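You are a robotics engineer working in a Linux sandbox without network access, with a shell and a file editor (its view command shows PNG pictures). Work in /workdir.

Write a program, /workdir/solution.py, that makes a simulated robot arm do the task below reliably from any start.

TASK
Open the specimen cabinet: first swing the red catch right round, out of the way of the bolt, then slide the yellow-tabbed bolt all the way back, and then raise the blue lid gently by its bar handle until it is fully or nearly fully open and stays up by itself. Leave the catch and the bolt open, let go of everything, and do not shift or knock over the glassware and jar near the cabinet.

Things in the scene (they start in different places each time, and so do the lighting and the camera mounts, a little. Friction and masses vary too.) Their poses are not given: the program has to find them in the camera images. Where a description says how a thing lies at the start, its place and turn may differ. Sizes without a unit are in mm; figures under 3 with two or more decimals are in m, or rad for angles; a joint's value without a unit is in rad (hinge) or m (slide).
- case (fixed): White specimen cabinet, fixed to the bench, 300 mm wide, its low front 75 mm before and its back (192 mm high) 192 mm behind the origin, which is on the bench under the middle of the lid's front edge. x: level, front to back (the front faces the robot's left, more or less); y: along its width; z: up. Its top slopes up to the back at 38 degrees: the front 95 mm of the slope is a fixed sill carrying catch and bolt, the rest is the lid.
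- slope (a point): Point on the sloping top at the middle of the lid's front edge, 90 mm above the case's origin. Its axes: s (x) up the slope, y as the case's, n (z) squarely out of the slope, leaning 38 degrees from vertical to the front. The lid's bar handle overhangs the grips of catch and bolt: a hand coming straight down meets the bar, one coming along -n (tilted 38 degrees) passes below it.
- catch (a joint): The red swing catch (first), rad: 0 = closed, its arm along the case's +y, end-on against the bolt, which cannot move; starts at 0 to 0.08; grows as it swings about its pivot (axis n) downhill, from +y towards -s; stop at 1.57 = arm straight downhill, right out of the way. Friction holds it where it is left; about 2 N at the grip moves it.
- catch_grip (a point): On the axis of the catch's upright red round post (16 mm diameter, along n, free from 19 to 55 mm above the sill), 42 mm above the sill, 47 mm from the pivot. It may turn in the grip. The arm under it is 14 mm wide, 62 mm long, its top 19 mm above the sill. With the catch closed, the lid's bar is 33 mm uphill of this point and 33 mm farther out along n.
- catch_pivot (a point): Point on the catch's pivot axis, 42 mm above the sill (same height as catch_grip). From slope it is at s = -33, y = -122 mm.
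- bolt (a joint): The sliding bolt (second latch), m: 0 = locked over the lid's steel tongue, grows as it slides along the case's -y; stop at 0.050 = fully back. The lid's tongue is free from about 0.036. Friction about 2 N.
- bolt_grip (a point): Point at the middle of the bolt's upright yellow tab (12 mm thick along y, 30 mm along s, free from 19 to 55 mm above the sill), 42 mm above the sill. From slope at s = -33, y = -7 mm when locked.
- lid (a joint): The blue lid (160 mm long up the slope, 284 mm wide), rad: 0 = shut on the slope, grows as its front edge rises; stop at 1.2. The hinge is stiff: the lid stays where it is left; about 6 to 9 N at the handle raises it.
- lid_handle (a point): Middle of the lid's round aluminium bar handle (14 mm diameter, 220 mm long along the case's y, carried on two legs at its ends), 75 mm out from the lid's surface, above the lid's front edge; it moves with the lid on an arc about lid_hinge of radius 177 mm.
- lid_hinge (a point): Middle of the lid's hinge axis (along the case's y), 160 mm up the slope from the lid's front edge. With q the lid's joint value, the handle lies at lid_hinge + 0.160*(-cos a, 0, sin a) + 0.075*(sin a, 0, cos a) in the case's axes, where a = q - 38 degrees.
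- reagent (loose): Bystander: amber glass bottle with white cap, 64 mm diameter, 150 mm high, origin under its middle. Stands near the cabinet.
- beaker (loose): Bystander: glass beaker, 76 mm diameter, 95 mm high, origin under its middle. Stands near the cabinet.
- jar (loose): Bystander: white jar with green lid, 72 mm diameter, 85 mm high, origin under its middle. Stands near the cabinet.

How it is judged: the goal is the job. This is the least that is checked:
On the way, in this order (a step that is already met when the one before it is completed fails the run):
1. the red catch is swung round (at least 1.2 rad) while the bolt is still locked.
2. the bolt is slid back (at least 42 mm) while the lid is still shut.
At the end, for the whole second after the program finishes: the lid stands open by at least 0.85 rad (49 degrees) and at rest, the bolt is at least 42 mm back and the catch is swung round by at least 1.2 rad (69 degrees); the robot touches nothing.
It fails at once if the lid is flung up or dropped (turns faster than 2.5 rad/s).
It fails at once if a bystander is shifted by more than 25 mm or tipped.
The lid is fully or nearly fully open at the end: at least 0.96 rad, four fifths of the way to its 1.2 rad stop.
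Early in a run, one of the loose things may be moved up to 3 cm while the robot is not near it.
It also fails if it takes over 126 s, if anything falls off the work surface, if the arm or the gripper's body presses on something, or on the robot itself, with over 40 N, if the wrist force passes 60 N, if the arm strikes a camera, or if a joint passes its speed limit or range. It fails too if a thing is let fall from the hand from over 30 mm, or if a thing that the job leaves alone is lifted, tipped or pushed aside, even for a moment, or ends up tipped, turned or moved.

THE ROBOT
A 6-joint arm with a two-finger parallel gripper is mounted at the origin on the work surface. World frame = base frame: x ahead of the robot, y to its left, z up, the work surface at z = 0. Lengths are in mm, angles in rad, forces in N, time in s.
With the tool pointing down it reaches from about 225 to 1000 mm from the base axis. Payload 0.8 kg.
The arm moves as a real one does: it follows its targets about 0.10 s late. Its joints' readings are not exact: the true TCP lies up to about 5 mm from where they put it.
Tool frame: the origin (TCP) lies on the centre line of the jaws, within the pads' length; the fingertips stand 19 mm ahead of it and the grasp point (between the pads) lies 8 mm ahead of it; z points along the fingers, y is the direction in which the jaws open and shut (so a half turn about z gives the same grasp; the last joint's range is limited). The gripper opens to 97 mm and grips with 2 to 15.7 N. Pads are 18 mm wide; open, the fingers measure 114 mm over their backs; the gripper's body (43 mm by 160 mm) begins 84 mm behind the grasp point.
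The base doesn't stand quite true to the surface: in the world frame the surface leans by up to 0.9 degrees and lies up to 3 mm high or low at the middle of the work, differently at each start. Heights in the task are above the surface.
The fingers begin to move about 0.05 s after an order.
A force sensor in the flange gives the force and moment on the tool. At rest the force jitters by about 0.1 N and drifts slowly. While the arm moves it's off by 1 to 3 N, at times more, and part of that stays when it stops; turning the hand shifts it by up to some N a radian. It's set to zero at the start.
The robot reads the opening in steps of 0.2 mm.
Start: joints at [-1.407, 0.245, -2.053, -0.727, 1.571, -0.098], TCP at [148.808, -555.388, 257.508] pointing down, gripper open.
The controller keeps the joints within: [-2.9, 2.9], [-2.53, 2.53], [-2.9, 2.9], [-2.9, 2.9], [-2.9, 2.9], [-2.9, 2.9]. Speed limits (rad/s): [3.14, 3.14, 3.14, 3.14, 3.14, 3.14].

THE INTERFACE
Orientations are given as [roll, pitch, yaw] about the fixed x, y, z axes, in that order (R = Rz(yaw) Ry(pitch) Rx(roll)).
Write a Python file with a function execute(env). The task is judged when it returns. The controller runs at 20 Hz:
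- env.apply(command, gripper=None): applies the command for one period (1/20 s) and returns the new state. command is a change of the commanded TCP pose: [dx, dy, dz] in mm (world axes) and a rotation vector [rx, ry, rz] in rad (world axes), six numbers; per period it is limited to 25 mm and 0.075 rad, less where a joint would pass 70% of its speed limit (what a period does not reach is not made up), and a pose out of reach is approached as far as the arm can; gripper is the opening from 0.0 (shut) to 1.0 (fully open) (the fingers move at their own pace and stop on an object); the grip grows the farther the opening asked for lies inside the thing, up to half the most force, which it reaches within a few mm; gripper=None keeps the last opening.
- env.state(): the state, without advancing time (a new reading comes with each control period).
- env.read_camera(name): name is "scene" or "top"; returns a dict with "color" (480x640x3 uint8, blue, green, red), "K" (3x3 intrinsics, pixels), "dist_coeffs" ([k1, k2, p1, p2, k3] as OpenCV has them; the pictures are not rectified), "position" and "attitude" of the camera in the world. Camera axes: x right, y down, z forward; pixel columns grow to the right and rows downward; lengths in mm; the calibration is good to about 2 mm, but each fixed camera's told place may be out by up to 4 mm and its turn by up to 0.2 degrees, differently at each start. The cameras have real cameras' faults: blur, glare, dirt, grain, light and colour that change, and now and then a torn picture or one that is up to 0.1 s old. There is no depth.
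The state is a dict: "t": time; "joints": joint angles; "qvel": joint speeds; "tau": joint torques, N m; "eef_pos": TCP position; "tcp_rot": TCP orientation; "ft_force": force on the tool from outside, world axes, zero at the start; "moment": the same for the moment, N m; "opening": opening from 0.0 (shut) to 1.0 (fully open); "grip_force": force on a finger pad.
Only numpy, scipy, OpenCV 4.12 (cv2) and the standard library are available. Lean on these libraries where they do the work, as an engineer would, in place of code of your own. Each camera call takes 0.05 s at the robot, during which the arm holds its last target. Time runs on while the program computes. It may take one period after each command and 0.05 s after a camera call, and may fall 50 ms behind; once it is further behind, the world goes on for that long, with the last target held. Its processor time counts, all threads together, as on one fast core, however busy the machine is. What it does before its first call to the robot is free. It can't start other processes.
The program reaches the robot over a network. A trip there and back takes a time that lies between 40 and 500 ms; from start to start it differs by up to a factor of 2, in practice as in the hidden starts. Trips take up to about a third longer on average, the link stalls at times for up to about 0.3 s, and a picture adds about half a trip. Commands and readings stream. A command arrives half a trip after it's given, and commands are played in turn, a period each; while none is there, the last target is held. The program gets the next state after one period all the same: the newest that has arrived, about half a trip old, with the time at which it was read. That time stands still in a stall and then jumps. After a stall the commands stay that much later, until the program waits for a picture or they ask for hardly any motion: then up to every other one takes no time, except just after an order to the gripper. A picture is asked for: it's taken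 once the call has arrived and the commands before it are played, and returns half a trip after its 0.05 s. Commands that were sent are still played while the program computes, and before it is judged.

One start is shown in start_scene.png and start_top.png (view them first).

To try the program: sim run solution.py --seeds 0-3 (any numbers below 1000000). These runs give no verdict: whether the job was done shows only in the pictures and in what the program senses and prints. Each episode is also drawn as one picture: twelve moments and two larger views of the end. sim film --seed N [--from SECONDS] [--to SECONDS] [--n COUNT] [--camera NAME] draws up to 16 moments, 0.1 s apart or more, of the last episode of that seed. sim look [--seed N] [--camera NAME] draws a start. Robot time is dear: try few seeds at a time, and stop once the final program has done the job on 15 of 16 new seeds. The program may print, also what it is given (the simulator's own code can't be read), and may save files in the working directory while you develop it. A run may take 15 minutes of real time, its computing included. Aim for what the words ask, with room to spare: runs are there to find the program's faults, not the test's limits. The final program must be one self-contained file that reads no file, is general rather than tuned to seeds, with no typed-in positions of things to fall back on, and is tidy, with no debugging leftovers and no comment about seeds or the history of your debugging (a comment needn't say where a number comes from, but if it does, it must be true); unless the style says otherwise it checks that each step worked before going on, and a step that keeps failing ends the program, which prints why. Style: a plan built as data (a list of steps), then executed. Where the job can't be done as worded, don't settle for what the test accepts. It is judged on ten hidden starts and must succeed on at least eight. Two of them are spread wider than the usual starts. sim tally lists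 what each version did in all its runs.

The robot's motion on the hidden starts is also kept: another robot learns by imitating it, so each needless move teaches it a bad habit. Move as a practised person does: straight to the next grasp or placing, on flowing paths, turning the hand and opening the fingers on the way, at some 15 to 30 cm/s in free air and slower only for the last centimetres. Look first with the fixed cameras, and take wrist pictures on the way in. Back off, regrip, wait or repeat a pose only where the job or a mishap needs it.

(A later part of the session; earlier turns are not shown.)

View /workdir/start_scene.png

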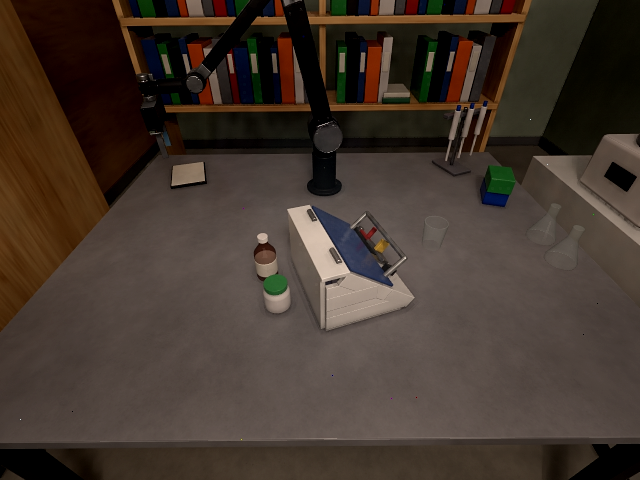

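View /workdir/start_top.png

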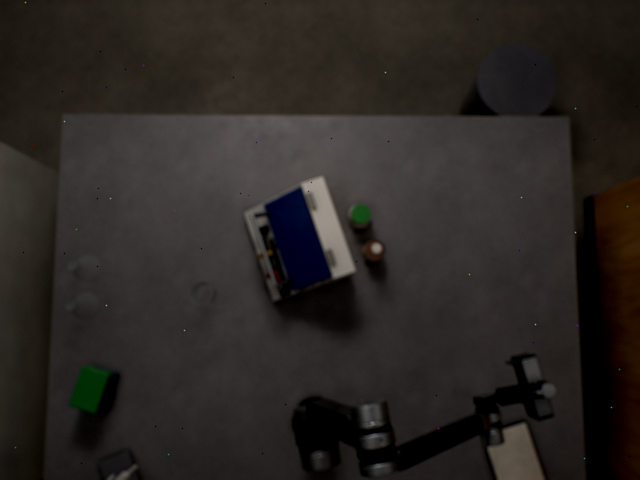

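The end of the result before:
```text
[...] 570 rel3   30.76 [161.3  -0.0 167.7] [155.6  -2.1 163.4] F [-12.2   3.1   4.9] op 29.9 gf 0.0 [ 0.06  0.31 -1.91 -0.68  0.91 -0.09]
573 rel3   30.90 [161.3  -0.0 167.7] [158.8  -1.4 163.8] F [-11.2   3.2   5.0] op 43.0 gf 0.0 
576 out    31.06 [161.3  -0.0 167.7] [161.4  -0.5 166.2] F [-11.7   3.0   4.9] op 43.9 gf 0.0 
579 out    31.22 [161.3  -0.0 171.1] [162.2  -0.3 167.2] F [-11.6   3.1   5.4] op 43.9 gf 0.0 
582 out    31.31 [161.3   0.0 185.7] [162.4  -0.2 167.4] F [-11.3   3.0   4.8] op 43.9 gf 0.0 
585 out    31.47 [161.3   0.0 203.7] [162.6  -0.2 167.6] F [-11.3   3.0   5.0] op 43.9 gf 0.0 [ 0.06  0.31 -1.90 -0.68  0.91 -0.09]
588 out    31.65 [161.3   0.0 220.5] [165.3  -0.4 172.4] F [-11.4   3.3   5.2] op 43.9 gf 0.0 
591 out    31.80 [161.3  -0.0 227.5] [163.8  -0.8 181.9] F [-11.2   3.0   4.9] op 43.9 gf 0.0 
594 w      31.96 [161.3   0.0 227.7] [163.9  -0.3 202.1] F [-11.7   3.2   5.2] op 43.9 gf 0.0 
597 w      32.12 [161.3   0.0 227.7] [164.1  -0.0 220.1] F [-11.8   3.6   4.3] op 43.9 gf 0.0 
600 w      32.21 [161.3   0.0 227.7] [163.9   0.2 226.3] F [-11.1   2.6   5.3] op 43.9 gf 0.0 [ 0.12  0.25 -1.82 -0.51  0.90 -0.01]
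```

View /workdir/pics/film_13_1.png

```bash
cd /workdir; cp log.pkl log_e1.pkl; python3 - <<'E'
import pickle,cv2,numpy as np
d=pickle.load(open('log.pkl','rb'))
r=[]
for p in d['pics']:
    r.append(np.hstack([cv2.resize(p['scene']['color'][120:345,220:445],None,fx=4,fy=4,interpolation=cv2.INTER_CUBIC),cv2.resize(p['top']['color'][120:345,200:425],None,fx=4,fy=4,interpolation=cv2.INTER_CUBIC)]))
cv2.imwrite('pics/a.png',np.vstack(r))
E
sim film --seed 1 --from 9 --to 12.5 --n 8
```

View /workdir/pics/a.png

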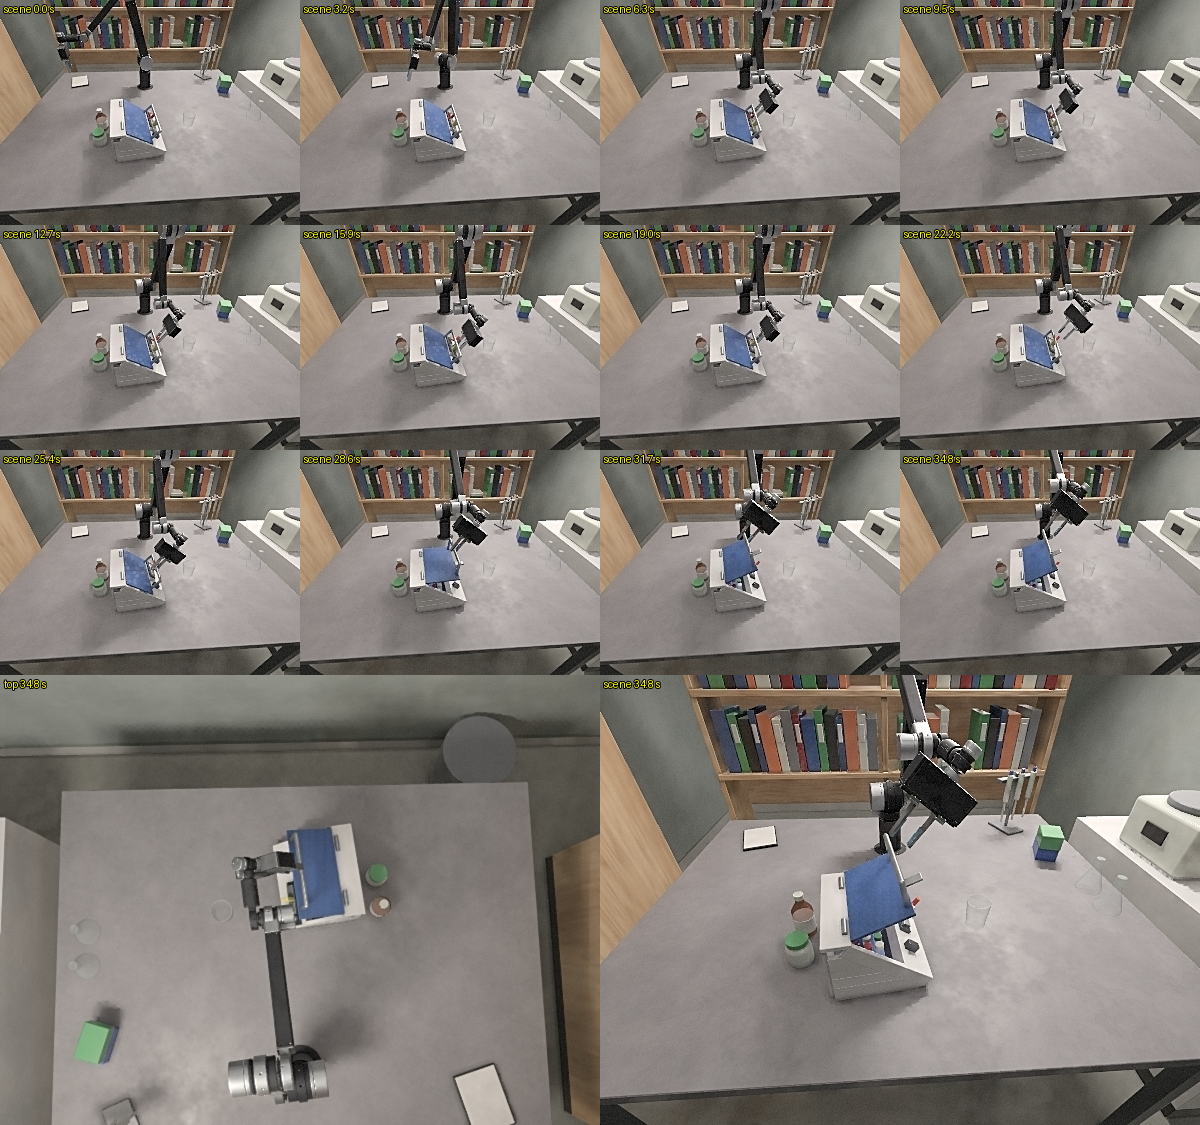

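```text
picture: /workdir/pics/part_0_1.png
```

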